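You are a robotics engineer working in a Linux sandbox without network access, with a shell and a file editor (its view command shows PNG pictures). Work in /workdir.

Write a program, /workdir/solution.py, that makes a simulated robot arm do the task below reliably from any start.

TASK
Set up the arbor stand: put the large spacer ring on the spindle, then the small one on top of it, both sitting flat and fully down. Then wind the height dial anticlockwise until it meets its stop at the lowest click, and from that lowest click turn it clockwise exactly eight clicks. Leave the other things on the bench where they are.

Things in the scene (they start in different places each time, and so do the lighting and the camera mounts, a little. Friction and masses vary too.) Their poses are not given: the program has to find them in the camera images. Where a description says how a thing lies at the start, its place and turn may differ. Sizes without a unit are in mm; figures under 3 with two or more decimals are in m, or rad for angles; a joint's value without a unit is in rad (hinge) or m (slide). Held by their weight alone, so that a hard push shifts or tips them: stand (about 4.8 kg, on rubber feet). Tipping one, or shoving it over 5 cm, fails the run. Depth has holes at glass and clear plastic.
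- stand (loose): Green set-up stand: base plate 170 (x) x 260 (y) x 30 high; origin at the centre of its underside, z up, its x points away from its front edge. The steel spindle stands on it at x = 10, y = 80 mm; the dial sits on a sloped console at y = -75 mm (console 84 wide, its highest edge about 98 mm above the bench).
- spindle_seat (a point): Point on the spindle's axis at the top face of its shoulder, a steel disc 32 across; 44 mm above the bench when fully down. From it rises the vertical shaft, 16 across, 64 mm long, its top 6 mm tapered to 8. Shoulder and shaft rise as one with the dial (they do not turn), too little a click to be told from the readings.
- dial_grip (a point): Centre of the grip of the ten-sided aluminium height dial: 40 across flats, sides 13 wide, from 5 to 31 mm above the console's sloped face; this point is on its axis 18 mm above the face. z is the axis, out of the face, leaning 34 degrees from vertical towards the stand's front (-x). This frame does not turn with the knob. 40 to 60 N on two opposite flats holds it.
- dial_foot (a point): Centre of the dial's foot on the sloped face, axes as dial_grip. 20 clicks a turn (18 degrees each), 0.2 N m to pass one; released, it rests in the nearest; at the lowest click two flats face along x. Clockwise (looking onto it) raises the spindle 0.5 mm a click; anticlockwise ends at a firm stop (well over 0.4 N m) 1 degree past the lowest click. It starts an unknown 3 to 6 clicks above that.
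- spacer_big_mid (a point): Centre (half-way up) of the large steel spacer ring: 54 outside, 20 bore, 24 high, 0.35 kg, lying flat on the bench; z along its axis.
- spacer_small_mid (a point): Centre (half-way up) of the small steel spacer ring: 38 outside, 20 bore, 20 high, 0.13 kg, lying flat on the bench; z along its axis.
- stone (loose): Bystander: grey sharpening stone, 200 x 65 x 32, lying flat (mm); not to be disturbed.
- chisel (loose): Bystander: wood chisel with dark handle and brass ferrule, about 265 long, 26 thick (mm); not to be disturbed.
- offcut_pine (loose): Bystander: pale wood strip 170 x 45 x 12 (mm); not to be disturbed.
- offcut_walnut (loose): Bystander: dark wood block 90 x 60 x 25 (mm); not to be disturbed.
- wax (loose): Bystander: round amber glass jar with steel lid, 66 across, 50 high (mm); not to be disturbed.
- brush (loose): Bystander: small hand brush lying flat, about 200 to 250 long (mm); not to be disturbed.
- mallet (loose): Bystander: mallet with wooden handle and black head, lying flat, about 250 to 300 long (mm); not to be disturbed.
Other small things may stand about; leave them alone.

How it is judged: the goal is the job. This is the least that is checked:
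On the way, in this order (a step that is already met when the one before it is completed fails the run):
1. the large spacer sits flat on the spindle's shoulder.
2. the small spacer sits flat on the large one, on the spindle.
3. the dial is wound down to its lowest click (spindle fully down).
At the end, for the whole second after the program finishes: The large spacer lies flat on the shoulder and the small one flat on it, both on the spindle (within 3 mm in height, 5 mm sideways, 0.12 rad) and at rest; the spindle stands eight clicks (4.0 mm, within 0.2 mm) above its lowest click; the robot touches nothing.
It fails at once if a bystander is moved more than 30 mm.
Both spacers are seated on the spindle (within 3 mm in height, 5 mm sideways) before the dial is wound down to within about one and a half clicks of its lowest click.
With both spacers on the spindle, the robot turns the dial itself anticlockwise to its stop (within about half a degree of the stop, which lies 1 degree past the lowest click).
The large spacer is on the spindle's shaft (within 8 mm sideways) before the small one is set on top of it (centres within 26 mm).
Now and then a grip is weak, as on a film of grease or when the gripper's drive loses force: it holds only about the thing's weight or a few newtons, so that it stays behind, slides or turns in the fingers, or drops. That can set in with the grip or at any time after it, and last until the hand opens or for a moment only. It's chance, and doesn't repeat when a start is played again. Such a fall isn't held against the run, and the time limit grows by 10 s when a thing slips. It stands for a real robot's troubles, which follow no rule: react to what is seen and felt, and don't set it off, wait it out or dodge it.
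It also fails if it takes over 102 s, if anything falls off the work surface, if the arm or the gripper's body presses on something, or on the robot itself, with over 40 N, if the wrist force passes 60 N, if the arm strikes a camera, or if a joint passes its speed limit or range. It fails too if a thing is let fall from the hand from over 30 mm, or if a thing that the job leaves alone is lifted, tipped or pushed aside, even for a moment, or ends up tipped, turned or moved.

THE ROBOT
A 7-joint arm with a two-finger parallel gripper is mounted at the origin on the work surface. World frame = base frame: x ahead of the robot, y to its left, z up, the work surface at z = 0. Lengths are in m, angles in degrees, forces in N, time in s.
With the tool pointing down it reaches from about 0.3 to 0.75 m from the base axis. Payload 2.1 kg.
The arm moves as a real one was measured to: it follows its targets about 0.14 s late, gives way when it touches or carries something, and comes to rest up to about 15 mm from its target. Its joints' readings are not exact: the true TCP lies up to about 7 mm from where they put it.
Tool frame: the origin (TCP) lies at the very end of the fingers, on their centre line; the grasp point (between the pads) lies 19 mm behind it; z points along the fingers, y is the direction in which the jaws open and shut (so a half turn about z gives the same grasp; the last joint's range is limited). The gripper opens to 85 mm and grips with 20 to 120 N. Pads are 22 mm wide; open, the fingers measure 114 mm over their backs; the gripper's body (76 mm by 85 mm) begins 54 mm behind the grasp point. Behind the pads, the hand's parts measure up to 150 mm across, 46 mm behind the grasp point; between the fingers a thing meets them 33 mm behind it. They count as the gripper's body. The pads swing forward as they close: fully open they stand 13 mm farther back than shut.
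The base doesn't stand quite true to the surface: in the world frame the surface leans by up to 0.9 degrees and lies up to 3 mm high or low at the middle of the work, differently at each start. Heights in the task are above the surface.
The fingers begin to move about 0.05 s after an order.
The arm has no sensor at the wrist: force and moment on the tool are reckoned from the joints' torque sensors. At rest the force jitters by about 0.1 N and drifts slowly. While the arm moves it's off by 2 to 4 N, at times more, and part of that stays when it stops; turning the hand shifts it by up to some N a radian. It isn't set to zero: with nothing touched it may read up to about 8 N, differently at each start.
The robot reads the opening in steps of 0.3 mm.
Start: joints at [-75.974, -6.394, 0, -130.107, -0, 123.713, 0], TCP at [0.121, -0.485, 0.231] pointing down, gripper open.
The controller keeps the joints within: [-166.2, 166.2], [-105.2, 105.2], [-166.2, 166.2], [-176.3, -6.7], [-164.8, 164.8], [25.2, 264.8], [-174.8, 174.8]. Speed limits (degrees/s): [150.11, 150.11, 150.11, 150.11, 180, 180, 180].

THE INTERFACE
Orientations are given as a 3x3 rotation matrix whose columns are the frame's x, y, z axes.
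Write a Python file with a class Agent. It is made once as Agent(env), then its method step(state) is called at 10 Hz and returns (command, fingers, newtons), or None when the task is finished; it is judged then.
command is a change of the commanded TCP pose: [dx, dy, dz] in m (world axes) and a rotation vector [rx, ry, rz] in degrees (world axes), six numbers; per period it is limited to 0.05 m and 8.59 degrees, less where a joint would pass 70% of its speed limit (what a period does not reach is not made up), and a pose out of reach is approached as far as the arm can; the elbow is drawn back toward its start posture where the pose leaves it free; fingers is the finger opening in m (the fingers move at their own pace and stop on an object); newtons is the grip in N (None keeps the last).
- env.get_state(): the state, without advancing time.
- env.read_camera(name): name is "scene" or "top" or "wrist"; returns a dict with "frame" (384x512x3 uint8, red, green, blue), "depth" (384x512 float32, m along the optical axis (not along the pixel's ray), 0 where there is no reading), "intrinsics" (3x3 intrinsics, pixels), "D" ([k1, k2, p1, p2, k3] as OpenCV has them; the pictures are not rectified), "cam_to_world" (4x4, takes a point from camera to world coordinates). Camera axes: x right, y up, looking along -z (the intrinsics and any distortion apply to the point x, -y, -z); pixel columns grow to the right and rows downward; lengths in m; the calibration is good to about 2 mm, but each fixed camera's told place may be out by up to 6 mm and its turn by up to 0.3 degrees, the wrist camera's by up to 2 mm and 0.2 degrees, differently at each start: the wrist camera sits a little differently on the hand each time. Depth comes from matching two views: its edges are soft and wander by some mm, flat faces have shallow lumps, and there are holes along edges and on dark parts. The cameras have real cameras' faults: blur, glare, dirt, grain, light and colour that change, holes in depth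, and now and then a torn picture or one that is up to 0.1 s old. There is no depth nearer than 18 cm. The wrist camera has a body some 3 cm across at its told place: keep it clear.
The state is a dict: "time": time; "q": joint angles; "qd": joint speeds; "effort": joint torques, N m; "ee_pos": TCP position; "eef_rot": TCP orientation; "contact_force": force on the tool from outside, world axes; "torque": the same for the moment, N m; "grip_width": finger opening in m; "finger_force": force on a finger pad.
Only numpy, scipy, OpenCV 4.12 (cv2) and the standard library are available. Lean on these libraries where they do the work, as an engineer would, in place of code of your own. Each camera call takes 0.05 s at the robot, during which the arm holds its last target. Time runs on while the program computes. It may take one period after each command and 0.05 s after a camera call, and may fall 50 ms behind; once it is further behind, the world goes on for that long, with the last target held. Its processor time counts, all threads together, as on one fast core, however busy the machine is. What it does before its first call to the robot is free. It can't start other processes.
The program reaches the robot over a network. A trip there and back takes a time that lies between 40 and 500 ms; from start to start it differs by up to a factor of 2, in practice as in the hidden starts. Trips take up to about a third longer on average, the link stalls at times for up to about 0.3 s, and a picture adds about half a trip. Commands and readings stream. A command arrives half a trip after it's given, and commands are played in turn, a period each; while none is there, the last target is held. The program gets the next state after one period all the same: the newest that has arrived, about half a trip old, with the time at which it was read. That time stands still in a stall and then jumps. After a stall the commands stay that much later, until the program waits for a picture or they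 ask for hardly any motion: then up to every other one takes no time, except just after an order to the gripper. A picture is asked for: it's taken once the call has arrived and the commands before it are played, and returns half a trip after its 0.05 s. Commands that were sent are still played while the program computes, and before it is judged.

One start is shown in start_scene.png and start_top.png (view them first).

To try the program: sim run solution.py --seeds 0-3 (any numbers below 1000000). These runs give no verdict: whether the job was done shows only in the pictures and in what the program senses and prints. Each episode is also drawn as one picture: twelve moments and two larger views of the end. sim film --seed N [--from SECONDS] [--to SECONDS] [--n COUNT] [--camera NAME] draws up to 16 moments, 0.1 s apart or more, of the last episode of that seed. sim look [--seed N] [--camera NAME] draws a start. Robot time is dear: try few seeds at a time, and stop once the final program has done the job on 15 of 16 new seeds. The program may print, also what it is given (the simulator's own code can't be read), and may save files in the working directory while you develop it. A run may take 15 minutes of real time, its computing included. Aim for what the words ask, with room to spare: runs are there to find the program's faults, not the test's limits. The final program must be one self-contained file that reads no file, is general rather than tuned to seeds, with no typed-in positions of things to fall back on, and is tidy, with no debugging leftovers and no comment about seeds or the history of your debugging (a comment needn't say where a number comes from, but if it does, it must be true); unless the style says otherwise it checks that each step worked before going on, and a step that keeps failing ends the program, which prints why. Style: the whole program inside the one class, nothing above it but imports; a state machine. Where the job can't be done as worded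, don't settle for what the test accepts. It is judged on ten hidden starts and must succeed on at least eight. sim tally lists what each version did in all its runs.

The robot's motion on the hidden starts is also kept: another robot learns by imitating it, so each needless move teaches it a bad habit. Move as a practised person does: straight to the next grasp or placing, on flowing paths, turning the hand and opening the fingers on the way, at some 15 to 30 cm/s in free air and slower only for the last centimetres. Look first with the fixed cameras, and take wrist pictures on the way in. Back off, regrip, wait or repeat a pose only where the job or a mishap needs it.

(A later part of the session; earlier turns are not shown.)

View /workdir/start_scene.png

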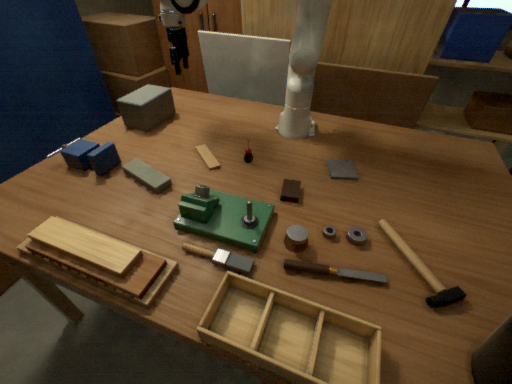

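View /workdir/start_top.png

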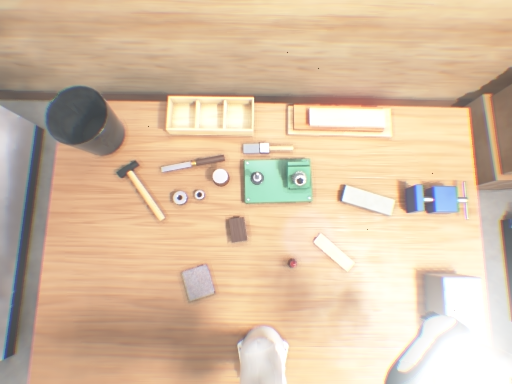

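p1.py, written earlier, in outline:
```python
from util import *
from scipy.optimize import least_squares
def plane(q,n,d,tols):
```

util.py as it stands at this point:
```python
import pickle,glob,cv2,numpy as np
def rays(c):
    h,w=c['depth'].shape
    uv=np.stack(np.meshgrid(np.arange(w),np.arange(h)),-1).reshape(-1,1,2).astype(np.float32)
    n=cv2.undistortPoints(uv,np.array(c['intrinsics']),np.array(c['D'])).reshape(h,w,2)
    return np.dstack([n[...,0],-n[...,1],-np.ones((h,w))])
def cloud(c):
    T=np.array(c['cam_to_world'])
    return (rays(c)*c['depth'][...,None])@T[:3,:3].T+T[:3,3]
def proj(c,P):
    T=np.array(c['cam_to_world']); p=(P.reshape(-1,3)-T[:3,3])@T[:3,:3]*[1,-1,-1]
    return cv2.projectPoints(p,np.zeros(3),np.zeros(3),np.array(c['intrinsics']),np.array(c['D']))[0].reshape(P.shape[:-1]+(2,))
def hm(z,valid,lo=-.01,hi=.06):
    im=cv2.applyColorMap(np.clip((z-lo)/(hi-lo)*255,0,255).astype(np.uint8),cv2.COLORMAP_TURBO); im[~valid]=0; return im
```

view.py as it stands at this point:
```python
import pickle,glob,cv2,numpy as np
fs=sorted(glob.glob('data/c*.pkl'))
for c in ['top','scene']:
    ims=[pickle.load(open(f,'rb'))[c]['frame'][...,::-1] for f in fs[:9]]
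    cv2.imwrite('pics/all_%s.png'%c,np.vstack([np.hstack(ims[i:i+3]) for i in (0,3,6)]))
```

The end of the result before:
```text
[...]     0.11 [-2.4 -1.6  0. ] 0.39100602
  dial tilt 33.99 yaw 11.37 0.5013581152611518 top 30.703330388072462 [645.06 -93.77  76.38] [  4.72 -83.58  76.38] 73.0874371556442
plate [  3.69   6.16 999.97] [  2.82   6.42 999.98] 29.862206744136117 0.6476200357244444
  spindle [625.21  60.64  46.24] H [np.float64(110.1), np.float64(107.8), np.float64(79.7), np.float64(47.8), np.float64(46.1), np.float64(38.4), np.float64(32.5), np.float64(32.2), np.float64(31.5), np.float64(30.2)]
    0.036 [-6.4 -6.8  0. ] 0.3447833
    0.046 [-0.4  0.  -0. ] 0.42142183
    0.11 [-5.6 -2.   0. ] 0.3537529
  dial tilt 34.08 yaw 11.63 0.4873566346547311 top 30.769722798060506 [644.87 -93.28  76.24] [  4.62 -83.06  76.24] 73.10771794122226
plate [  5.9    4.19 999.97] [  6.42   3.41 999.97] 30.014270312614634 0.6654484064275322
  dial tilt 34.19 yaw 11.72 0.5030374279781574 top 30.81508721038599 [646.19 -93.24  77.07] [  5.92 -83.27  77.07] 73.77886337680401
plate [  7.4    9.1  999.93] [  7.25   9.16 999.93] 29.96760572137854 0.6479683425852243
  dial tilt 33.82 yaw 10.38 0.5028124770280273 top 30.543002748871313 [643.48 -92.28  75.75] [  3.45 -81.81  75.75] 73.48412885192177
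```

```bash
cd /workdir; cat > p2.py <<'E'
from p1 import *
ims=[]
for k in (0,1):
    log,pics=pickle.load(open('data/e1_%d.pkl'%k,'rb'))
    for i,(R,Z) in enumerate(((.027,.024),(.019,.02))):
        c,st=pics[i];P=cloud(c)[c['depth']>0]
        n,d,sd=plane(P,np.r_[0,0,1.],np.median(P[:,2]),(.008,.003,.002))
        H=P@n-d; m=(np.hypot(*(P-st['ee_pos'])[:,:2].T)<R+.02)&(H>Z-.004)
        o=P[m].mean(0);o=o+n*(Z-(o@n-d))
        for r in list(np.arange(.009,.0116,.0005))+list(np.arange(R-.002,R+.001,.0005)):
            p,s=circ(c,o,np.r_[1,0,0.],np.r_[0,1,0.],(r,),reach=.004); print('%.1f'%(r*1000),(p-o)[:2]*1000,'%.2f'%s,end='; ')
        print()
        a=np.arange(-190,190)*.0002
        uv=proj(c,o+a[None,:,None]*np.r_[0,1,0]+a[:,None,None]*np.r_[1,0,0]).astype('f4')
        im=cv2.remap(c['frame'],uv,None,cv2.INTER_CUBIC)[...,::-1].copy()
        for r in (R,.01): cv2.circle(im,(190,190),int(r/.0002),(0,0,255))
        ims.append(im)
cv2.imwrite('pics/z.png',np.hstack(ims))
E
python3 p2.py
```

View /workdir/pics/z.png

```text
9.0 [ 1.2 -0.4] 0.62; 9.5 [1.2 0. ] 0.83; 10.0 [1.2 0. ] 0.91; 10.5 [1.2 0. ] 0.90; 11.0 [1.2 0. ] 0.80; 11.5 [0.8 0.4] 0.59; 25.0 [1.2 0. ] 0.59; 25.5 [1.2 0. ] 0.75; 26.0 [ 1.2 -0.4] 0.80; 26.5 [ 1.2 -0.4] 0.75; 27.0 [ 0.8 -0.4] 0.58; 27.5 [-0.8 -1.6] 0.50; 
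9.0 [ 0.  -0.8] 0.60; 9.5 [0.8 0. ] 0.81; 10.0 [0.8 0. ] 0.90; 10.5 [0.4 0. ] 0.89; 11.0 [0.4 0.4] 0.78; 11.5 [ 1.2 -0.8] 0.58; 17.0 [0.4 0.4] 0.57; 17.5 [0.4 0.4] 0.74; 18.0 [0.4 0. ] 0.79; 18.5 [0.4 0. ] 0.73; 19.0 [0.8 0. ] 0.57; 19.5 [-1.6  0. ] 0.49; 
9.0 [ 1.2 -1.6] 0.50; 9.5 [1.2 0. ] 0.72; 10.0 [1.2 0. ] 0.83; 10.5 [1.2 0. ] 0.83; 11.0 [0.8 0. ] 0.70; 11.5 [ 2.  -0.4] 0.52; 25.0 [ 2.  -0.4] 0.59; 25.5 [1.2 0. ] 0.72; 26.0 [ 1.2 -0.4] 0.71; 26.5 [1.6 0.4] 0.59; 27.0 [1.6 1.2] 0.45; 27.5 [ 0.8 -2.4] 0.38; 
9.0 [ 0.4 -1.6] 0.52; 9.5 [ 0.8 -0.4] 0.74; 10.0 [ 0.8 -0.4] 0.85; 10.5 [ 0.4 -0.4] 0.85; 11.0 [ 0.4 -0.4] 0.71; 11.5 [ 1.6 -0.8] 0.53; 17.0 [ 1.2 -0.8] 0.61; 17.5 [ 0.4 -0.4] 0.74; 18.0 [ 0.4 -0.8] 0.75; 18.5 [ 0.4 -0.4] 0.62; 19.0 [1.2 0.8] 0.49; 19.5 [1.2 1.6] 0.41;
```

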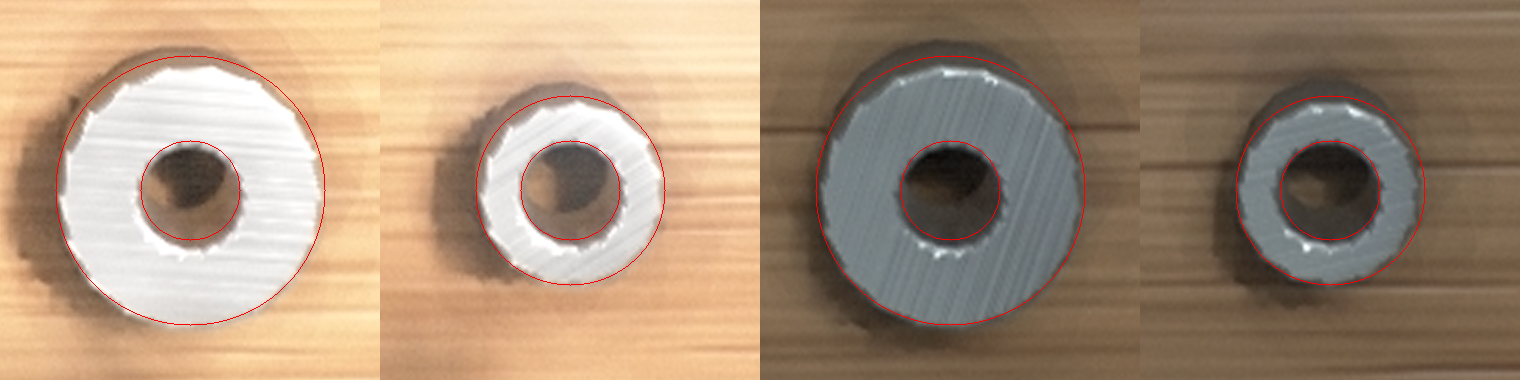

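```bash
cd /workdir; cat > solution.py <<'E'
from collections import deque
from types import SimpleNamespace

import cv2
import numpy as np
from scipy.optimize import least_squares
from scipy.spatial.transform import Rotation


class Agent:
    """Stacks both spacers on the spindle, then sets the height dial to eight clicks.

    A state machine: each state is a generator method that yields once per control
    period and returns the name of the next state. States move a reference pose;
    step() turns it into commands, trimming out the arm's standing error.
    Lengths are in m, angles in degrees. Heights are above the bench.
    """

    PERIOD = 0.1
    UP = np.array([0.0, 0.0, 1.0])
    HAND_DOWN = Rotation.from_euler("x", 180, degrees=True)

    # The stand, in its own frame.
    PLATE_SIZE = (0.170, 0.260)
    PLATE_TOP = 0.030
    SPINDLE = np.array([0.010, 0.080, 0.0])
    SEAT = 0.046                    # shoulder height with the dial 3 to 6 clicks up
    SHAFT_TOP = SEAT + 0.064
    DIAL_FOOT = np.array([0.0, -0.075, 0.073])
    DIAL_LEAN = Rotation.from_euler("y", -34, degrees=True)
    DIAL_TOP = 0.031
    DIAL_WIDTH = 0.040
    CLICK = 18.0
    FLAT = 36.0
    CLICKS_WANTED = 8
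    BORE_RADIUS = 0.010

    # How the hand works.
    FREE_SPEED = 0.28
    SLOW_SPEED = 0.04
    ACCELERATION = 0.6
    TURN_SPEED = 60.0
    FINGER_GAP = 0.010              # each side of a thing, before gripping and after release
    RING_GRIP = 60.0
    DIAL_GRIP = 60.0
    RING_GRIP_HEIGHT = 0.004        # TCP above the ring's underside
    DIAL_GRIP_HEIGHT = 0.009        # TCP above the console's face
    RING_VIEW_HEIGHT = 0.085
    SPINDLE_VIEW_HEIGHT = 0.150
    DIAL_VIEW_HEIGHT = 0.090
    TRAVEL_HEIGHT = 0.170
    MAX_TRIES = 4

    def __init__(self, env):
        self.env = env
        self.rings = [
            SimpleNamespace(name="large", radius=0.027, height=0.024, seat=self.SEAT),
            SimpleNamespace(name="small", radius=0.019, height=0.020, seat=self.SEAT + 0.024),
        ]
        self.seated = 0             # how many rings are on the spindle
        self.ray_tables = {}
        self.tries = {}
        self.task = None
        self.opening, self.newtons = 0.085, self.RING_GRIP
        self.trim = np.zeros(6)     # added to the reference: position, rotation vector (rad)
        self.trimming = True
        self.trail = deque(maxlen=8)
        self.readings = deque(maxlen=3)

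    # ------------------------------------------------------------------ state machine

    def step(self, state):
        self.read(state)
        if self.task is None:
            self.ref_pos = self.sent_pos = self.pos
            self.ref_rot = self.sent_rot = self.rot
            self.task = self.survey()
        while True:
            try:
                next(self.task)
                return self.command(), self.opening, self.newtons
            except StopIteration as finished:
                if finished.value is None:
                    return None
                self.task = getattr(self, finished.value)()

    def report(self, text):
        print(f"{self.state['time']:5.1f} s  {text}")

    def give_up(self, reason):
        self.report(f"GIVING UP: {reason}")

    def retry(self, next_state, reason):
        """Name of the state that mends a failed step, or None if it has failed too often."""
        self.tries[reason] = self.tries.get(reason, 0) + 1
        if self.tries[reason] >= self.MAX_TRIES:
            return self.give_up(f"{reason}, {self.MAX_TRIES} times")
        self.report(f"{reason}; trying again")
        return next_state

    @property
    def ring(self):
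        """The ring that is to go on next."""
        return self.rings[self.seated]

    # ------------------------------------------------------------------ states: rings

    def survey(self):
        """Find the stand and the rings with the fixed cameras."""
        for _ in range(self.MAX_TRIES):
            views = [self.look("top"), self.look("scene")]
            if self.find_stand(views[0]) and self.find_rings(views):
                return "reach_ring"
            yield
        return self.give_up("cannot see the stand and both rings")

    def reach_ring(self):
        """Go above the ring and measure its place with the wrist camera."""
        ring = self.ring
        above = ring.base + self.UP * self.RING_VIEW_HEIGHT
        self.grasp_yaw = self.clear_yaw(ring)
        yield from self.travel(self.route_to(above), self.upright(self.grasp_yaw, self.UP),
                               opening=2 * (ring.radius + self.FINGER_GAP))
        view = yield from self.wrist_view()
        if not self.locate_ring(view, ring, reach=0.03):
            return self.retry("search", f"the {ring.name} ring is not where it was seen")
        return "grip_ring"

    def grip_ring(self):
        ring = self.ring
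        grasp = ring.base + ring.axis * self.RING_GRIP_HEIGHT
        yield from self.travel([grasp + ring.axis * 0.045, grasp],
                               self.upright(self.grasp_yaw, ring.axis), creep=0.012)
        yield from self.settle(0.002)
        self.trimming = False
        yield from self.close(self.RING_GRIP)
        self.trimming = True
        if not self.holds(ring):
            return self.retry("search", f"the {ring.name} ring is not in the fingers")
        self.in_hand = self.rot.inv().apply(ring.base - self.pos) * [1, 0, 1]
        return "carry_ring"

    def carry_ring(self):
        """Bring the ring above the spindle and see how the two stand to each other."""
        ring = self.ring
        lost = f"the {ring.name} ring slipped out"
        hand = self.upright(self.grasp_yaw, self.stand_up)
        above = self.spindle + self.stand_up * self.SPINDLE_VIEW_HEIGHT + hand.apply([0.008, 0, 0])
        lift = np.r_[self.ref_pos[:2], above[2] - 0.015]
        if not (yield from self.travel([lift, above], hand, blend=0.08,
                                       abort=lambda: not self.holds(ring))):
            return self.retry("search", lost)
        for _ in range(self.MAX_TRIES):
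            view = yield from self.wrist_view()
            if not self.holds(ring):
                return self.retry("search", lost)
            if self.locate_spindle(view):
                break
        else:
            return self.give_up("cannot see the spindle")
        if self.seated and not self.is_seated(view, self.rings[0]):
            return self.give_up("the large ring does not lie flat on the shoulder")
        self.locate_in_hand(view, ring)
        return "thread_ring"

    def thread_ring(self):
        """Lower the ring down the shaft until it rests, and let go."""
        ring = self.ring
        hand = self.ref_rot
        offset = hand.apply(self.in_hand)

        def at(height):
            return self.spindle + self.stand_up * height - offset

        def gap():
            return (self.pos - at(ring.seat)) @ self.stand_up

        def push():
            return (self.force - free_force) @ self.stand_up

        def upset():
            return not self.holds(ring) or push() > 12

        free_force = self.force
        yield from self.travel([at(self.SHAFT_TOP + 0.018), at(self.SHAFT_TOP + 0.006)], hand,
                               speed=0.12, abort=upset)
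        yield from self.settle(0.0015, along=self.stand_up)
        self.trimming = False
        yield from self.travel([at(ring.seat - 0.003)], hand, speed=0.08, creep=0.012, abort=upset)
        yield from self.come_to_rest()
        for _ in range(12):
            if push() > 4 or not self.holds(ring):
                break
            self.ref_pos = self.ref_pos - self.stand_up * 0.001
            yield
        self.report(f"{ring.name} ring: {gap() * 1000:.1f} mm from its seat, pressing {push():.1f} N")
        if not self.holds(ring):
            return self.retry("search", f"the {ring.name} ring slipped out")
        if gap() > 0.02:
            self.trimming = True
            return self.retry("carry_ring", f"the {ring.name} ring met the spindle")
        yield from self.release(2 * ring.radius)
        self.seated += 1
        return "reach_ring" if self.seated < len(self.rings) else "reach_dial"

    def search(self):
        return self.give_up("search")
        yield

    # ------------------------------------------------------------------ states: dial

    def reach_dial(self):
        """Go in front of the dial; check the rings and measure the dial on the way in."""
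        above = self.dial_foot + self.dial_rot.apply([0, 0.03, self.DIAL_VIEW_HEIGHT])
        lift = self.ref_pos + self.UP * (above[2] - self.ref_pos[2])
        yield from self.travel([lift, above], self.on_dial(-self.CLICK), blend=0.03,
                               turn_speed=30, opening=self.DIAL_WIDTH + 2 * self.FINGER_GAP)
        for _ in range(self.MAX_TRIES):
            view = yield from self.wrist_view()
            if self.locate_dial(view):
                break
        else:
            return self.give_up("cannot see the dial")
        if not self.is_seated(view, self.rings[1]):
            return self.give_up("the small ring does not lie flat on the large one")
        self.flats = self.see_flats(view)
        self.fewest_clicks = 3
        return "grip_dial"

    def grip_dial(self):
        """Grip two flats, with room in the last joint for the whole winding."""
        spin = self.spin()
        wanted = spin + self.state["q"][6] - np.clip(self.state["q"][6], -15, 35)
        spin = self.flats + self.FLAT * round((wanted - self.flats) / self.FLAT)
        yield from self.travel([self.dial_point(0.05), self.dial_point(self.DIAL_GRIP_HEIGHT)],
                               self.on_dial(spin), creep=0.012)
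        yield from self.settle(0.0015)
        self.trimming = False
        yield from self.close(self.DIAL_GRIP)
        self.ref_spin = spin
        self.report(f"dial gripped at {spin:.0f}, width {self.state['grip_width'] * 1000:.1f}")
        return "wind_down"

    def wind_down(self):
        first = self.ref_spin + self.CLICK * self.fewest_clicks
        lowest = self.CLICK + self.FLAT * np.ceil((first - self.CLICK - 1) / self.FLAT)
        for _ in range(2):
            yield from self.wind(lowest + 6)
            yield from self.come_to_rest()
            self.report(f"probe {lowest:.0f}: {self.spin():.1f}")
            if self.spin() < lowest + 3:
                self.lowest = lowest
                return "wind_up"
            lowest += self.FLAT
        return self.give_up("no stop")

    def wind_up(self):
        goal = self.lowest - self.CLICK * self.CLICKS_WANTED
        yield from self.wind(goal - 1)
        yield from self.come_to_rest()
        self.report(f"goal {goal:.0f}: {self.spin():.1f}")
        yield from self.release(self.DIAL_WIDTH)
        return "withdraw"

    def withdraw(self):
        yield from self.travel([self.dial_point(self.DIAL_VIEW_HEIGHT)], self.ref_rot)
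        view = yield from self.wrist_view()
        self.locate_dial(view)
        self.report(f"flats {self.see_flats(view)}")

    # ------------------------------------------------------------------ arm and hand

    def read(self, state):
        self.fresh = not self.readings or state["time"] > self.readings[-1]["time"]
        if self.fresh:
            self.readings.append(state)
        self.state = state
        self.pos = np.array(state["ee_pos"])
        self.rot = Rotation.from_matrix(state["eef_rot"])
        self.force = np.array(state["contact_force"])

    def command(self):
        """The change of commanded pose that follows the trimmed reference."""
        self.trail.append((self.ref_pos, self.ref_rot))
        if self.trimming and self.fresh and len(self.trail) == self.trail.maxlen:
            limit = np.repeat([0.006, 0.02], 3)
            self.trim += 0.2 * np.clip(self.path_error(), -limit, limit)
        pos = self.ref_pos + self.trim[:3]
        rot = Rotation.from_rotvec(self.trim[3:]) * self.ref_rot
        change = np.r_[pos - self.sent_pos, (rot * self.sent_rot.inv()).as_rotvec(degrees=True)]
        self.sent_pos, self.sent_rot = pos, rot
        return change

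    def path_error(self):
        """From the hand to the nearest pose of the recent path, so that mere lag doesn't count."""
        scale = np.repeat([1.0, 0.2], 3)
        path = scale * [np.r_[pos - self.pos, (rot * self.rot.inv()).as_rotvec()]
                        for pos, rot in list(self.trail)[:-3]]
        start, leg = path[:-1], np.diff(path, axis=0)
        share = np.clip(-(start * leg).sum(1) / ((leg * leg).sum(1) + 1e-12), 0, 1)
        nearest = start + share[:, None] * leg
        return nearest[np.argmin(np.linalg.norm(nearest, axis=1))] / scale

    def upright(self, yaw, up):
        """Hand orientation pointing against `up`."""
        lean = Rotation.from_rotvec(np.cross(self.UP, up))
        return lean * Rotation.from_euler("z", yaw, degrees=True) * self.HAND_DOWN

    def on_dial(self, spin):
        """Hand orientation along the dial's axis, turned anticlockwise by `spin`."""
        return self.dial_rot * Rotation.from_euler("z", spin, degrees=True) * self.HAND_DOWN

    def spin(self):
        x, y, _ = (self.dial_rot.inv() * self.rot).apply([1, 0, 0])
        return np.degrees(np.arctan2(y, x))

    def dial_point(self, height):
        return self.dial_foot + self.dial_rot.apply([0, 0, height])

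    def route_to(self, goal):
        """Waypoints up out of the work, round the robot's base and down to `goal`."""
        start = self.ref_pos
        away = start[:2] - goal[:2]
        distance = np.linalg.norm(away)
        if distance < 0.06:
            return [np.r_[start[:2], max(start[2], goal[2])], goal]
        points = []
        if start[2] < self.TRAVEL_HEIGHT - 0.02:
            points.append(np.r_[start[:2], self.TRAVEL_HEIGHT - 0.01])
        if distance > 0.6:
            middle = (start + goal)[:2] / 2
            points.append(np.r_[middle * max(1, 0.45 / np.linalg.norm(middle)), self.TRAVEL_HEIGHT + 0.03])
        points.append(np.r_[goal[:2] + away / distance * 0.04, max(goal[2], self.TRAVEL_HEIGHT - 0.03)])
        return points + [goal]

    @staticmethod
    def rounded(points, blend):
        """Points a millimetre apart along a polyline with rounded corners, and their arc lengths."""
        corners = [points[0]]
        for point in points[1:]:
            if np.linalg.norm(point - corners[-1]) > 1e-4:
                corners.append(point)
        u = np.linspace(0, 1, 40)[:, None]
        curve = [corners[0]]
        for i in range(1, len(corners) - 1):
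            ends = []
            for j in (i - 1, i + 1):
                leg = corners[j] - corners[i]
                most = 0.95 if j in (0, len(corners) - 1) else 0.5
                ends.append(corners[i] + leg * min(most, blend / np.linalg.norm(leg)))
            curve.extend((1 - u) ** 2 * ends[0] + 2 * u * (1 - u) * corners[i] + u ** 2 * ends[1])
        curve = np.array(curve + [points[-1]])
        arc = np.r_[0, np.cumsum(np.linalg.norm(np.diff(curve, axis=0), axis=1) + 1e-8)]
        even = np.linspace(0, arc[-1], int(arc[-1] / 0.001) + 8)
        return np.column_stack([np.interp(even, arc, c) for c in curve.T]), even

    def schedule(self, arc, limit, acceleration):
        """Progress at each period, from rest to rest within the speed limits along the way."""
        gain = 2 * acceleration * arc
        square = np.r_[0, limit[1:-1], 0] ** 2
        square = np.minimum.accumulate(square - gain) + gain
        square = np.minimum.accumulate((square + gain)[::-1])[::-1] - gain
        speed = np.sqrt(np.maximum(square, 1e-12))
        time = np.r_[0, np.cumsum(2 * np.diff(arc) / (speed[1:] + speed[:-1]))]
        return np.interp(np.linspace(0, time[-1], int(time[-1] / self.PERIOD) + 2)[1:], time, arc)

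    def travel(self, points, rot, speed=FREE_SPEED, creep=0.0, blend=0.06,
               turn_speed=TURN_SPEED, opening=None, abort=None):
        """Flow through `points`, slowly for the last `creep`; False if `abort` cut it short.

        The hand turns to `rot`, and the fingers go to `opening`, once clear of the start.
        """
        path, arc = self.rounded([self.ref_pos] + points, blend)
        start_rot = self.ref_rot
        turn = (rot * start_rot.inv()).as_rotvec()
        turn_from = min(0.05, 0.25 * arc[-1])
        u = np.clip((arc - turn_from) / (arc[-1] - 1.5 * creep - turn_from), 0, 1)
        turned = u * u * (3 - 2 * u)
        turn_rate = np.degrees(np.linalg.norm(turn)) * np.gradient(turned, arc)
        bend = np.linalg.norm(np.gradient(np.gradient(path, arc, axis=0), arc, axis=0), axis=1)
        limit = np.min([np.where(arc > arc[-1] - creep, self.SLOW_SPEED, speed),
                        turn_speed / (turn_rate + 1e-9),
                        np.sqrt(1.5 * self.ACCELERATION / (bend + 1e-9))], axis=0)
        for s in self.schedule(arc, limit, self.ACCELERATION):
            if abort and abort():
                return False
            if opening is not None and s > min(0.08, arc[-1] / 2):
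                self.opening = opening
            self.ref_pos = np.array([np.interp(s, arc, c) for c in path.T])
            self.ref_rot = Rotation.from_rotvec(turn * np.interp(s, arc, turned)) * start_rot
            yield
        return True

    def wind(self, spin):
        start = self.ref_spin
        arc = np.linspace(0, abs(spin - start) + 1e-6, 100)
        for s in self.schedule(arc, np.full(len(arc), self.TURN_SPEED), 150):
            self.ref_spin = start + np.copysign(s, spin - start)
            self.ref_rot = self.on_dial(self.ref_spin)
            yield

    def is_still(self):
        old, new = self.readings[-2], self.readings[-1]
        seconds = new["time"] - old["time"]
        moved = np.linalg.norm(np.subtract(new["ee_pos"], old["ee_pos"]))
        turned = np.linalg.norm(np.subtract(new["eef_rot"], old["eef_rot"]))
        return self.fresh and moved < 0.012 * seconds and turned < 0.1 * seconds

    def come_to_rest(self):
        for periods in range(15):
            if periods >= 3 and self.is_still():
                return
            yield

    def settle(self, tolerance, along=None):
        """Wait for the hand to arrive; error in the direction `along` is not counted."""
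        for _ in range(20):
            error = self.ref_pos - self.pos
            if along is not None:
                error = np.cross(error, along)
            if np.linalg.norm(error) < tolerance:
                return
            yield

    def close(self, newtons):
        self.opening, self.newtons = 0.0, newtons
        for periods in range(20):
            yield
            widths = [reading["grip_width"] for reading in self.readings]
            if periods > 3 and np.ptp(widths[-2:]) < 0.0005 and self.state["finger_force"] > 0.5 * newtons:
                return

    def release(self, width):
        self.opening = width + 2 * self.FINGER_GAP
        for _ in range(15):
            yield
            if self.state["grip_width"] > width + 0.004:
                break
        self.trimming = True

    def holds(self, ring):
        return abs(self.state["grip_width"] - 2 * ring.radius) < 0.004

    # ------------------------------------------------------------------ seeing: tools

    def wrist_view(self):
        yield
        yield
        return self.look("wrist")

    def look(self, name):
        """A picture with the world point and the height above the bench of each pixel."""
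        shot = self.env.read_camera(name)
        view = SimpleNamespace(
            frame=shot["frame"], valid=shot["depth"] > 0, pose=np.array(shot["cam_to_world"]),
            intrinsics=np.array(shot["intrinsics"]), distortion=np.array(shot["D"]))
        if name not in self.ray_tables:
            x, y = cv2.initInverseRectificationMap(
                view.intrinsics, view.distortion, None, np.eye(3), view.valid.shape[::-1], cv2.CV_32FC1)
            self.ray_tables[name] = np.dstack([x, -y, -np.ones_like(x)])
        view.points = cv2.transform(self.ray_tables[name] * shot["depth"][..., None], view.pose[:3])
        sample = view.points[::4, ::4][view.valid[::4, ::4]]
        sample = sample[(abs(sample[:, 2]) < 0.022) & (np.hypot(sample[:, 0], sample[:, 1]) < 0.85)]
        level = np.median(sample[:, 2]) if len(sample) else 0.0
        view.up, view.level = self.fit_plane(sample, self.UP, level, (0.012, 0.007, 0.004, 0.003))
        view.heights = (view.points @ view.up.astype(np.float32) - view.level).astype(np.float32)
        return view

    @staticmethod
    def fit_plane(points, normal, offset, bands):
        """Refine a plane on the points within ever narrower bands of it."""
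        for band in bands:
            near = points[abs(points @ normal - offset) < band].astype(float)
            if len(near) < 50:
                break
            fitted = np.linalg.eigh(np.cov(near.T))[1][:, 0]
            normal = fitted * np.sign(fitted @ normal)
            offset = near.mean(0) @ normal
        return normal, offset

    @staticmethod
    def at_height(view, xy, height):
        """World points over `xy`, at `height` above the bench in this view."""
        xy = np.asarray(xy)
        z = (view.level + height - xy @ view.up[:2]) / view.up[2]
        return np.concatenate([xy, z[..., None]], axis=-1)

    @staticmethod
    def resample(view, origin, x_axis, y_axis, shape, *images):
        """The images as they lie on a plane: pixel (row, col) is origin + col * x_axis + row * y_axis."""
        to_camera = view.pose[:3, :3].T * [[1], [-1], [-1]]
        plane = to_camera @ np.column_stack([x_axis, y_axis, origin - view.pose[:3, 3]])
        maps = cv2.initUndistortRectifyMap(view.intrinsics, view.distortion, np.linalg.inv(plane),
                                           np.eye(3), shape[::-1], cv2.CV_32FC1)
        return [cv2.remap(image, *maps, cv2.INTER_LINEAR).astype(np.float32) for image in images]

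    def plan_view(self, view, corner, cell, shape, height, *images):
        """The images resampled on a level grid, columns along world x and rows along y."""
        origin, x, y = self.at_height(view, np.add(corner, [[0, 0], [cell, 0], [0, cell]]), height)
        return self.resample(view, origin, x - origin, y - origin, shape, *images)

    @staticmethod
    def filled_heights(view):
        known = view.valid.astype(np.float32)
        guess = cv2.blur(view.heights * known, (5, 5)) / np.maximum(cv2.blur(known, (5, 5)), 1e-3)
        return np.where(view.valid, view.heights, guess)

    @staticmethod
    def radii(reach, cell):
        """Distance from the middle of a square kernel."""
        k = int(reach / cell)
        return np.hypot(*np.mgrid[-k:k + 1, -k:k + 1]).astype(np.float32) * np.float32(cell)

    @staticmethod
    def mean_over(image, mask):
        return cv2.filter2D(image.astype(np.float32), -1, mask.astype(np.float32) / mask.sum())

    # ------------------------------------------------------------------ seeing: fixed cameras

    def find_stand(self, view):
        """Fit the base plate's outline to the largest raised green patch."""
        red, green, blue = cv2.split(cv2.GaussianBlur(view.frame, (3, 3), 0).astype(np.float32))
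        raised = view.valid & (view.heights > 0.012) & (view.heights < 0.13)
        mask = (raised & (green > 1.08 * red) & (green > 0.95 * blue)).astype(np.uint8)
        count, labels, stats, _ = cv2.connectedComponentsWithStats(
            cv2.morphologyEx(mask, cv2.MORPH_OPEN, np.ones((3, 3))))
        if count < 2:
            return False
        stand = labels == 1 + np.argmax(stats[1:, cv2.CC_STAT_AREA])
        plate = view.points[stand & (view.heights < 0.04), :2]
        console = view.points[stand & (view.heights > 0.055), :2]
        if len(plate) < 200 or len(console) < 30:
            return False
        centre, size, yaw = cv2.minAreaRect(plate)
        if np.abs(np.sort(size) - self.PLATE_SIZE).max() > 0.025:
            return False
        rot = Rotation.from_euler("z", yaw + 90 * (size[0] > size[1]), degrees=True)
        if (console.mean(0) - centre) @ rot.apply([0, 1, 0])[:2] > 0:
            rot = Rotation.from_euler("z", 180, degrees=True) * rot
        origin = self.at_height(view, centre, 0.0)
        self.stand_up = view.up
        self.spindle = origin + rot.apply(self.SPINDLE)
        self.dial_foot = origin + rot.apply(self.DIAL_FOOT)
        self.dial_rot = rot * self.DIAL_LEAN
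        return True

    def find_rings(self, views):
        """Place the rings still to be fetched where both cameras best match their shape."""
        corner, cell, shape = np.array([0.2, -0.6]), 0.003, (400, 200)
        plans = []
        for view in views:
            heights, colour = self.plan_view(view, corner, cell, shape, 0.022,
                                             self.filled_heights(view), view.frame)
            warmth = (colour[..., 0] - colour[..., 2]) / (colour[..., 0] + colour[..., 2] + 20)
            plans.append((np.clip(heights, -0.005, 0.05), warmth))
        places = corner + cell * np.dstack(np.meshgrid(np.arange(shape[1]), np.arange(shape[0])))
        barred = np.linalg.norm(places, axis=2) > 0.8
        for ring in self.rings[self.seated:]:
            top, scene = (self.ring_mismatch(heights, warmth, ring, cell) for heights, warmth in plans)
            # The two cameras' calibrations disagree by up to some 15 mm.
            mismatch = top + cv2.erode(scene, (self.radii(0.018, cell) < 0.018).astype(np.uint8))
            mismatch[barred] = np.inf
            best = np.unravel_index(np.argmin(mismatch), shape)
            if mismatch[best] > 0.8:
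                return False
            ring.base = self.at_height(views[0], places[best], 0.0)
            ring.surroundings = self.surroundings(views[0], ring)
            barred |= np.linalg.norm(places - places[best], axis=2) < ring.radius + 0.015
        return True

    def ring_mismatch(self, heights, warmth, ring, cell):
        """Low where a grey ring of this size stands free on the wood."""
        r = self.radii(ring.radius + 0.015, cell)
        face = (r > self.BORE_RADIUS) & (r < ring.radius)
        disc = r < ring.radius + 0.012
        around = disc & (r > ring.radius + 0.003)
        model = cv2.GaussianBlur(face * np.float32(ring.height), (0, 0), 0.0035 / cell) * disc
        squares = self.mean_over(heights ** 2, disc) * disc.sum() - 2 * cv2.filter2D(heights, -1, model)
        greyness = self.mean_over(warmth, around) - self.mean_over(warmth, face)
        return 1 + squares / (model ** 2).sum() - 2 * np.clip(greyness, -0.1, 0.12)

    def surroundings(self, view, ring):
        """Raised points around a ring, relative to its base."""
        points = view.points[view.valid] - ring.base
        distance = np.hypot(points[:, 0], points[:, 1])
        near = (distance > ring.radius + 0.008) & (distance < 0.13)
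        points = points[near]
        return points[(points @ view.up > 0.009) & (points[:, 2] < 0.13)]

    def clear_yaw(self, ring):
        """The hand's yaw that needs least turning while keeping the fingers clear of neighbours."""
        points = ring.surroundings
        ahead = np.degrees(np.arctan2(ring.base[1], ring.base[0]))
        half_x = np.interp(points[:, 2], [0.03, 0.07], [0.014, 0.04])
        half_y = np.interp(points[:, 2], [0.02, 0.06], [ring.radius + self.FINGER_GAP + 0.015, 0.075])

        def cost(yaw):
            x, y, _ = abs(Rotation.from_euler("z", -yaw, degrees=True).apply(points)).T
            gaps = np.sort(np.r_[np.maximum(x - half_x, y - half_y), np.ones(3)])
            return max(0.02 - gaps[2], 0) + 5e-5 * abs(yaw - ahead / 2)

        return min(ahead / 2 + np.arange(-90, 91, 5), key=cost)

    # ------------------------------------------------------------------ seeing: wrist camera

    def locate_ring(self, view, ring, reach):
        """Find the ring lying flat, on the bench or the base plate, within `reach` of its last place."""
        cell = 0.001 if reach < 0.05 else 0.002
        n = int((reach + ring.radius + 0.01) / cell)
        corner = ring.base[:2] - n * cell
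        r = self.radii(ring.radius + 0.008, cell)
        parts = (r < 0.006, (r > 0.012) & (r < ring.radius - 0.002),
                 (r > ring.radius + 0.003) & (r < ring.radius + 0.007))
        filled = self.filled_heights(view)
        found = []
        for support in (0.0, self.PLATE_TOP):
            top = support + ring.height
            heights, = self.plan_view(view, corner, cell, (2 * n + 1, 2 * n + 1), top, filled)
            level = abs(heights - top) < 0.0035
            bore, face, around = (self.mean_over(level, part) for part in parts)
            score = np.where(self.radii((n + 0.5) * cell, cell) < reach, face - around - 0.5 * bore, 0)
            rows, cols = np.nonzero(score >= score.max() - 0.02)
            found.append((score.max(), support, corner + cell * np.array([cols.mean(), rows.mean()])))
        score, support, place = max(found, key=lambda entry: entry[0])
        self.report(f"ring score {score:.2f} moved {(place - ring.base[:2]) * 1000}")
        if score < 0.65:
            return False
        ring.base, ring.axis = self.at_height(view, place, support), view.up
        return True

    def locate_in_hand(self, view, ring):
        """Update the held ring's place in the hand from the outline of its top face."""
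        cell, reach = 0.0004, 0.010
        r = self.radii(ring.radius + 0.002, cell)
        k = len(r) // 2
        bearing = 2 * np.arctan2(*np.mgrid[-k:k + 1, -k:k + 1])
        edges = sum(np.exp(-((r - radius) / 0.0005) ** 2) for radius in (0.0102, ring.radius - 0.0011))
        kernels = [(edges / edges.sum() * f(bearing)).astype(np.float32) for f in (np.cos, np.sin)]
        n = k + int(reach / cell)
        hand = self.camera_to_hand(view)
        x_axis, y_axis = hand.apply([cell, 0, 0]), hand.apply([0, cell, 0])
        found = []
        for slid in np.arange(-0.004, 0.017, 0.002):
            base = self.in_hand + [0, 0, slid]
            top = view.tcp + hand.apply(base - [0, 0, ring.height])
            patch, = self.resample(view, top - n * (x_axis + y_axis), x_axis, y_axis,
                                   (2 * n + 1, 2 * n + 1), view.frame)
            patch = cv2.GaussianBlur(patch, (0, 0), 1.2)
            dx, dy = cv2.Sobel(patch, -1, 1, 0) / 8, cv2.Sobel(patch, -1, 0, 1) / 8
            strength = (dx * dx + dy * dy).sum(2) + 60
            directions = (dx * dx - dy * dy).sum(2) / strength, 2 * (dx * dy).sum(2) / strength
            score = sum(cv2.matchTemplate(d, kernel, cv2.TM_CCORR) for d, kernel in zip(directions, kernels))
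            _, best, _, place = cv2.minMaxLoc(score)
            found.append((best, base + np.r_[(np.array(place) - (n - k)) * cell, 0]))
        score, base = max(found, key=lambda entry: entry[0])
        self.report(f"in hand {self.in_hand * 1000} -> {base * 1000} {np.round([f[0] for f in found], 2)}")
        if score > 0.4:
            self.in_hand = base

    def camera_to_hand(self, view):
        view.tcp = view.pose[:3, 3] + view.pose[:3, :3] @ self.mount_pos
        return Rotation.from_matrix(view.pose[:3, :3]) * self.mount_rot

    def plate_in(self, view):
        """Normal and offset of the base plate's top, as seen in this view."""
        points = view.points[::3, ::3][view.valid[::3, ::3]]
        middle = (self.spindle + self.dial_foot) / 2
        points = points[np.linalg.norm((points - middle)[:, :2], axis=1) < 0.14]
        return self.fit_plane(points, view.up, view.level + self.PLATE_TOP, (0.005, 0.002, 0.0015))

    def around_spindle(self, view, reach):
        """Points near the spindle: their feet on the bench, their heights, and the stand's vertical."""
        up, offset = self.plate_in(view)
        points = view.points[view.valid]
        points = points[np.linalg.norm((points - self.spindle)[:, :2], axis=1) < reach]
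        heights = points @ up - offset + self.PLATE_TOP
        return points - np.outer(heights, up), heights, up

    def locate_spindle(self, view):
        """Fit the shaft's axis to the depth points on its side."""
        feet, heights, up = self.around_spindle(view, 0.035)
        feet = feet[(heights > self.ring.seat + 0.008) & (heights < self.SHAFT_TOP - 0.006)]
        if len(feet) < 40:
            return False
        middle = np.median(feet, axis=0)
        away = (middle - view.pose[:3, 3])[:2]
        fit = least_squares(lambda axis: np.linalg.norm(feet[:, :2] - axis, axis=1) - 0.007,
                            middle[:2] + 0.005 * away / np.linalg.norm(away), loss="cauchy", f_scale=0.001)
        self.report(f"spindle n {len(feet)} res {np.median(abs(fit.fun)) * 1000:.2f} moved {(np.r_[fit.x, middle[2]] - self.spindle) * 1000}")
        if np.median(abs(fit.fun)) > 0.002:
            return False
        shift = np.r_[fit.x, middle[2]] - self.spindle
        self.spindle, self.dial_foot, self.stand_up = self.spindle + shift, self.dial_foot + shift, up
        return True

    def is_seated(self, view, ring):
        """Whether the ring's top face is seen round the shaft at the height it should have."""
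        feet, heights, _ = self.around_spindle(view, ring.radius + 0.01)
        distance = np.linalg.norm(feet - self.spindle, axis=1)
        face = heights[(distance > 0.011) & (distance < ring.radius - 0.002) & (heights > ring.seat + 0.012)]
        self.report(f"seated? n {len(face)} {np.percentile(face - ring.seat - ring.height, [25, 50, 75]) * 1000 if len(face) else 0}")
        return len(face) > 30 and abs(np.median(face) - ring.seat - ring.height) < 0.004

    def locate_dial(self, view):
        """Fit the console's face and the dial's top."""
        up, _ = self.plate_in(view)
        axis = self.dial_rot.apply(self.UP)
        points = view.points[view.valid & (view.heights > 0.055)]
        points = points[np.linalg.norm(points - self.dial_point(0.012), axis=1) < 0.055]
        if len(points) < 1000:
            return False
        normal, offset = self.fit_plane(points, axis, np.percentile(points @ axis, 30), (0.005, 0.002, 0.001))
        top = points[abs(points @ normal - offset - self.DIAL_TOP) < 0.003]
        if len(top) < 500 or normal @ axis < np.cos(np.radians(6)):
            return False
        across = np.cross(normal, up)
        across *= np.sign(across @ self.dial_rot.apply([0, 1, 0])) / np.linalg.norm(across)
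        rot = Rotation.from_matrix(np.column_stack([np.cross(across, normal), across, normal]))
        outline = cv2.moments(cv2.convexHull(rot.inv().apply(top)[:, :2].astype(np.float32) * 1000))
        area = outline["m00"] * 1e-6
        foot = rot.apply([outline["m10"] / outline["m00"] / 1000, outline["m01"] / outline["m00"] / 1000, offset])
        self.report(f"dial area {area * 1e6:.0f} moved {(foot - self.dial_foot) * 1000} {(rot * self.dial_rot.inv()).as_rotvec(degrees=True)}")
        if abs(area / (0.81 * self.DIAL_WIDTH ** 2) - 1) > 0.3:
            return False
        self.dial_foot, self.dial_rot = foot, rot
        return True

    def see_flats(self, view):
        """The hand's spin (0 or one click) that meets two flats, from the outline of the dial's top."""
        cell, n, reach = 0.00025, 100, 12
        x_axis, y_axis = self.dial_rot.apply([[cell, 0, 0], [0, cell, 0]])
        patch, = self.resample(view, self.dial_point(self.DIAL_TOP) - n * (x_axis + y_axis),
                               x_axis, y_axis, (2 * n + 1, 2 * n + 1), view.frame)
        patch = cv2.GaussianBlur(patch, (0, 0), 1.5)
        dx, dy = cv2.Sobel(patch, -1, 1, 0) / 8, cv2.Sobel(patch, -1, 0, 1) / 8
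        strength = (dx * dx + dy * dy).sum(2) + 10
        y, x = np.mgrid[reach - n:n - reach + 1, reach - n:n - reach + 1] * cell
        scores = []
        for spin in (0.0, self.CLICK):
            score = 0
            for angle in np.radians(spin + 90 + self.FLAT * np.arange(10)):
                c, s = np.float32(np.cos(angle)), np.float32(np.sin(angle))
                side = np.exp(-((x * c + y * s - self.DIAL_WIDTH / 2) / 0.0004) ** 2) * (abs(y * c - x * s) < 0.006)
                square_on = (((dx * c + dy * s) ** 2).sum(2) / strength) ** 4
                score += cv2.matchTemplate(square_on, (side / side.sum() / 10).astype(np.float32), cv2.TM_CCORR)
            scores.append(score.max())
        self.report(f"flats {np.round(scores, 2)}")
        return self.CLICK * np.argmax(scores)
E
python3 - <<'E'
s=open('/workdir/solution.py').read()
s=s.replace('''            views = [self.look("top"), self.look("scene")]
''','''            views = [self.look("top"), self.look("scene")]
''').replace('''        view = yield from self.wrist_view()
        if not self.locate_ring(view, ring, reach=0.03):''','''        view = yield from self.wrist_view()
        if not self.locate_ring(view, ring, reach=0.03):''')
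s=s.replace('''            self.task = self.survey()
''','''            self.task = self.survey()
            T = np.array(self.env.read_camera("wrist")["cam_to_world"])
            self.mount_pos = T[:3, :3].T @ (self.pos - T[:3, 3])
            self.mount_rot = Rotation.from_matrix(T[:3, :3]).inv() * self.rot
''')
open('/workdir/solution.py','w').write(s)
E
cat > tail.py <<'E'


import pickle, os, time
np.set_printoptions(precision=1, suppress=True, linewidth=200)
Base = Agent
class Env:
    def __init__(s, env, a): s.env, s.a = env, a
    def get_state(s): return s.env.get_state()
    def read_camera(s, n):
        c = s.env.read_camera(n); s.a.pics.append((n, s.a.task.__name__ if s.a.task else '', s.a.state, c, {k: v for k, v in vars(s.a).items() if k in ('seated','spindle','dial_foot','dial_rot','in_hand','stand_up')})); return c
class Agent(Base):
    def __init__(s, env):
        s.pics, s.log = [], []
        Base.__init__(s, Env(env, s))
    def step(s, st):
        try: r = Base.step(s, st)
        except Exception:
            import traceback; print(traceback.format_exc()); r = None
        s.log.append((st, s.task.__name__, s.ref_pos, s.ref_rot.as_matrix(), s.trim.copy(), s.opening, getattr(s,'ref_spin',0), s.spin() if hasattr(s,'dial_rot') else 0))
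        if r is None or st['time'] > 100:
            f = 'data/r_%d_%d.pkl' % (time.time() % 100000, os.getpid())
            pickle.dump((s.log, s.pics), open(f, 'wb')); print(f); return None
        return r
E
cat > dev.sh <<'E'
#!/bin/bash
cd /workdir; cat solution.py tail.py > dev.py; sim run dev.py --seeds $1 | tee -a runs.txt
E
chmod +x dev.sh
cat > off.py <<'E'
from util import *
import time
from solution import Agent
np.set_printoptions(precision=3,suppress=True)
class E:
    def __init__(s,d): s.d=d
    def read_camera(s,n): return s.d[n]
for f in sorted(glob.glob('data/c*.pkl')):
    d=pickle.load(open(f,'rb')); a=Agent(E(d)); a.read(d['state']); t=time.process_time()
    v=[a.look('top'),a.look('scene')]
    print(a.find_stand(v[0]),a.find_rings(v),a.spindle,[(r.base,round(a.clear_yaw(r))) for r in a.rings],round(time.process_time()-t,2))
print(abs(a.ray_tables['top']-rays(d['top'])).max())
E
python3 off.py
```

```text
True True [ 0.595 -0.112 -0.002] [(array([0.539, 0.321, 0.003]), 15), (array([0.476, 0.219, 0.002]), 12)] 0.69
True True [0.618 0.068 0.005] [(array([0.506, 0.363, 0.008]), 18), (array([0.5  , 0.18 , 0.007]), 10)] 0.66
True True [ 0.63  -0.034 -0.004] [(array([0.395, 0.249, 0.001]), 16), (array([0.5  , 0.363, 0.002]), 18)] 0.45
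True True [ 0.57  -0.072  0.01 ] [(array([0.503, 0.276, 0.009]), 54), (array([0.422, 0.246, 0.008]), 15)] 0.45
True True [ 0.607 -0.005  0.005] [(array([0.491, 0.357, 0.004]), 18), (array([0.494, 0.222, 0.005]), 12)] 0.43
True True [ 0.618 -0.058 -0.   ] [(array([0.452, 0.162, 0.002]), -40), (array([0.485, 0.333, 0.004]), 17)] 0.42
True True [0.525 0.03  0.003] [(array([0.512, 0.207, 0.003]), 11), (array([0.476, 0.312, 0.003]), 17)] 0.43
True True [ 0.571 -0.006  0.01 ] [(array([0.518, 0.156, 0.01 ]), 23), (array([0.533, 0.378, 0.01 ]), 18)] 0.46
True True [ 0.592 -0.037  0.001] [(array([0.518, 0.288, 0.005]), 15), (array([0.422, 0.219, 0.003]), 14)] 0.44
True True [ 0.658 -0.081  0.002] [(array([0.515, 0.249, 0.001]), -52), (array([0.491, 0.375, 0.001]), 19)] 0.5
0.0
```

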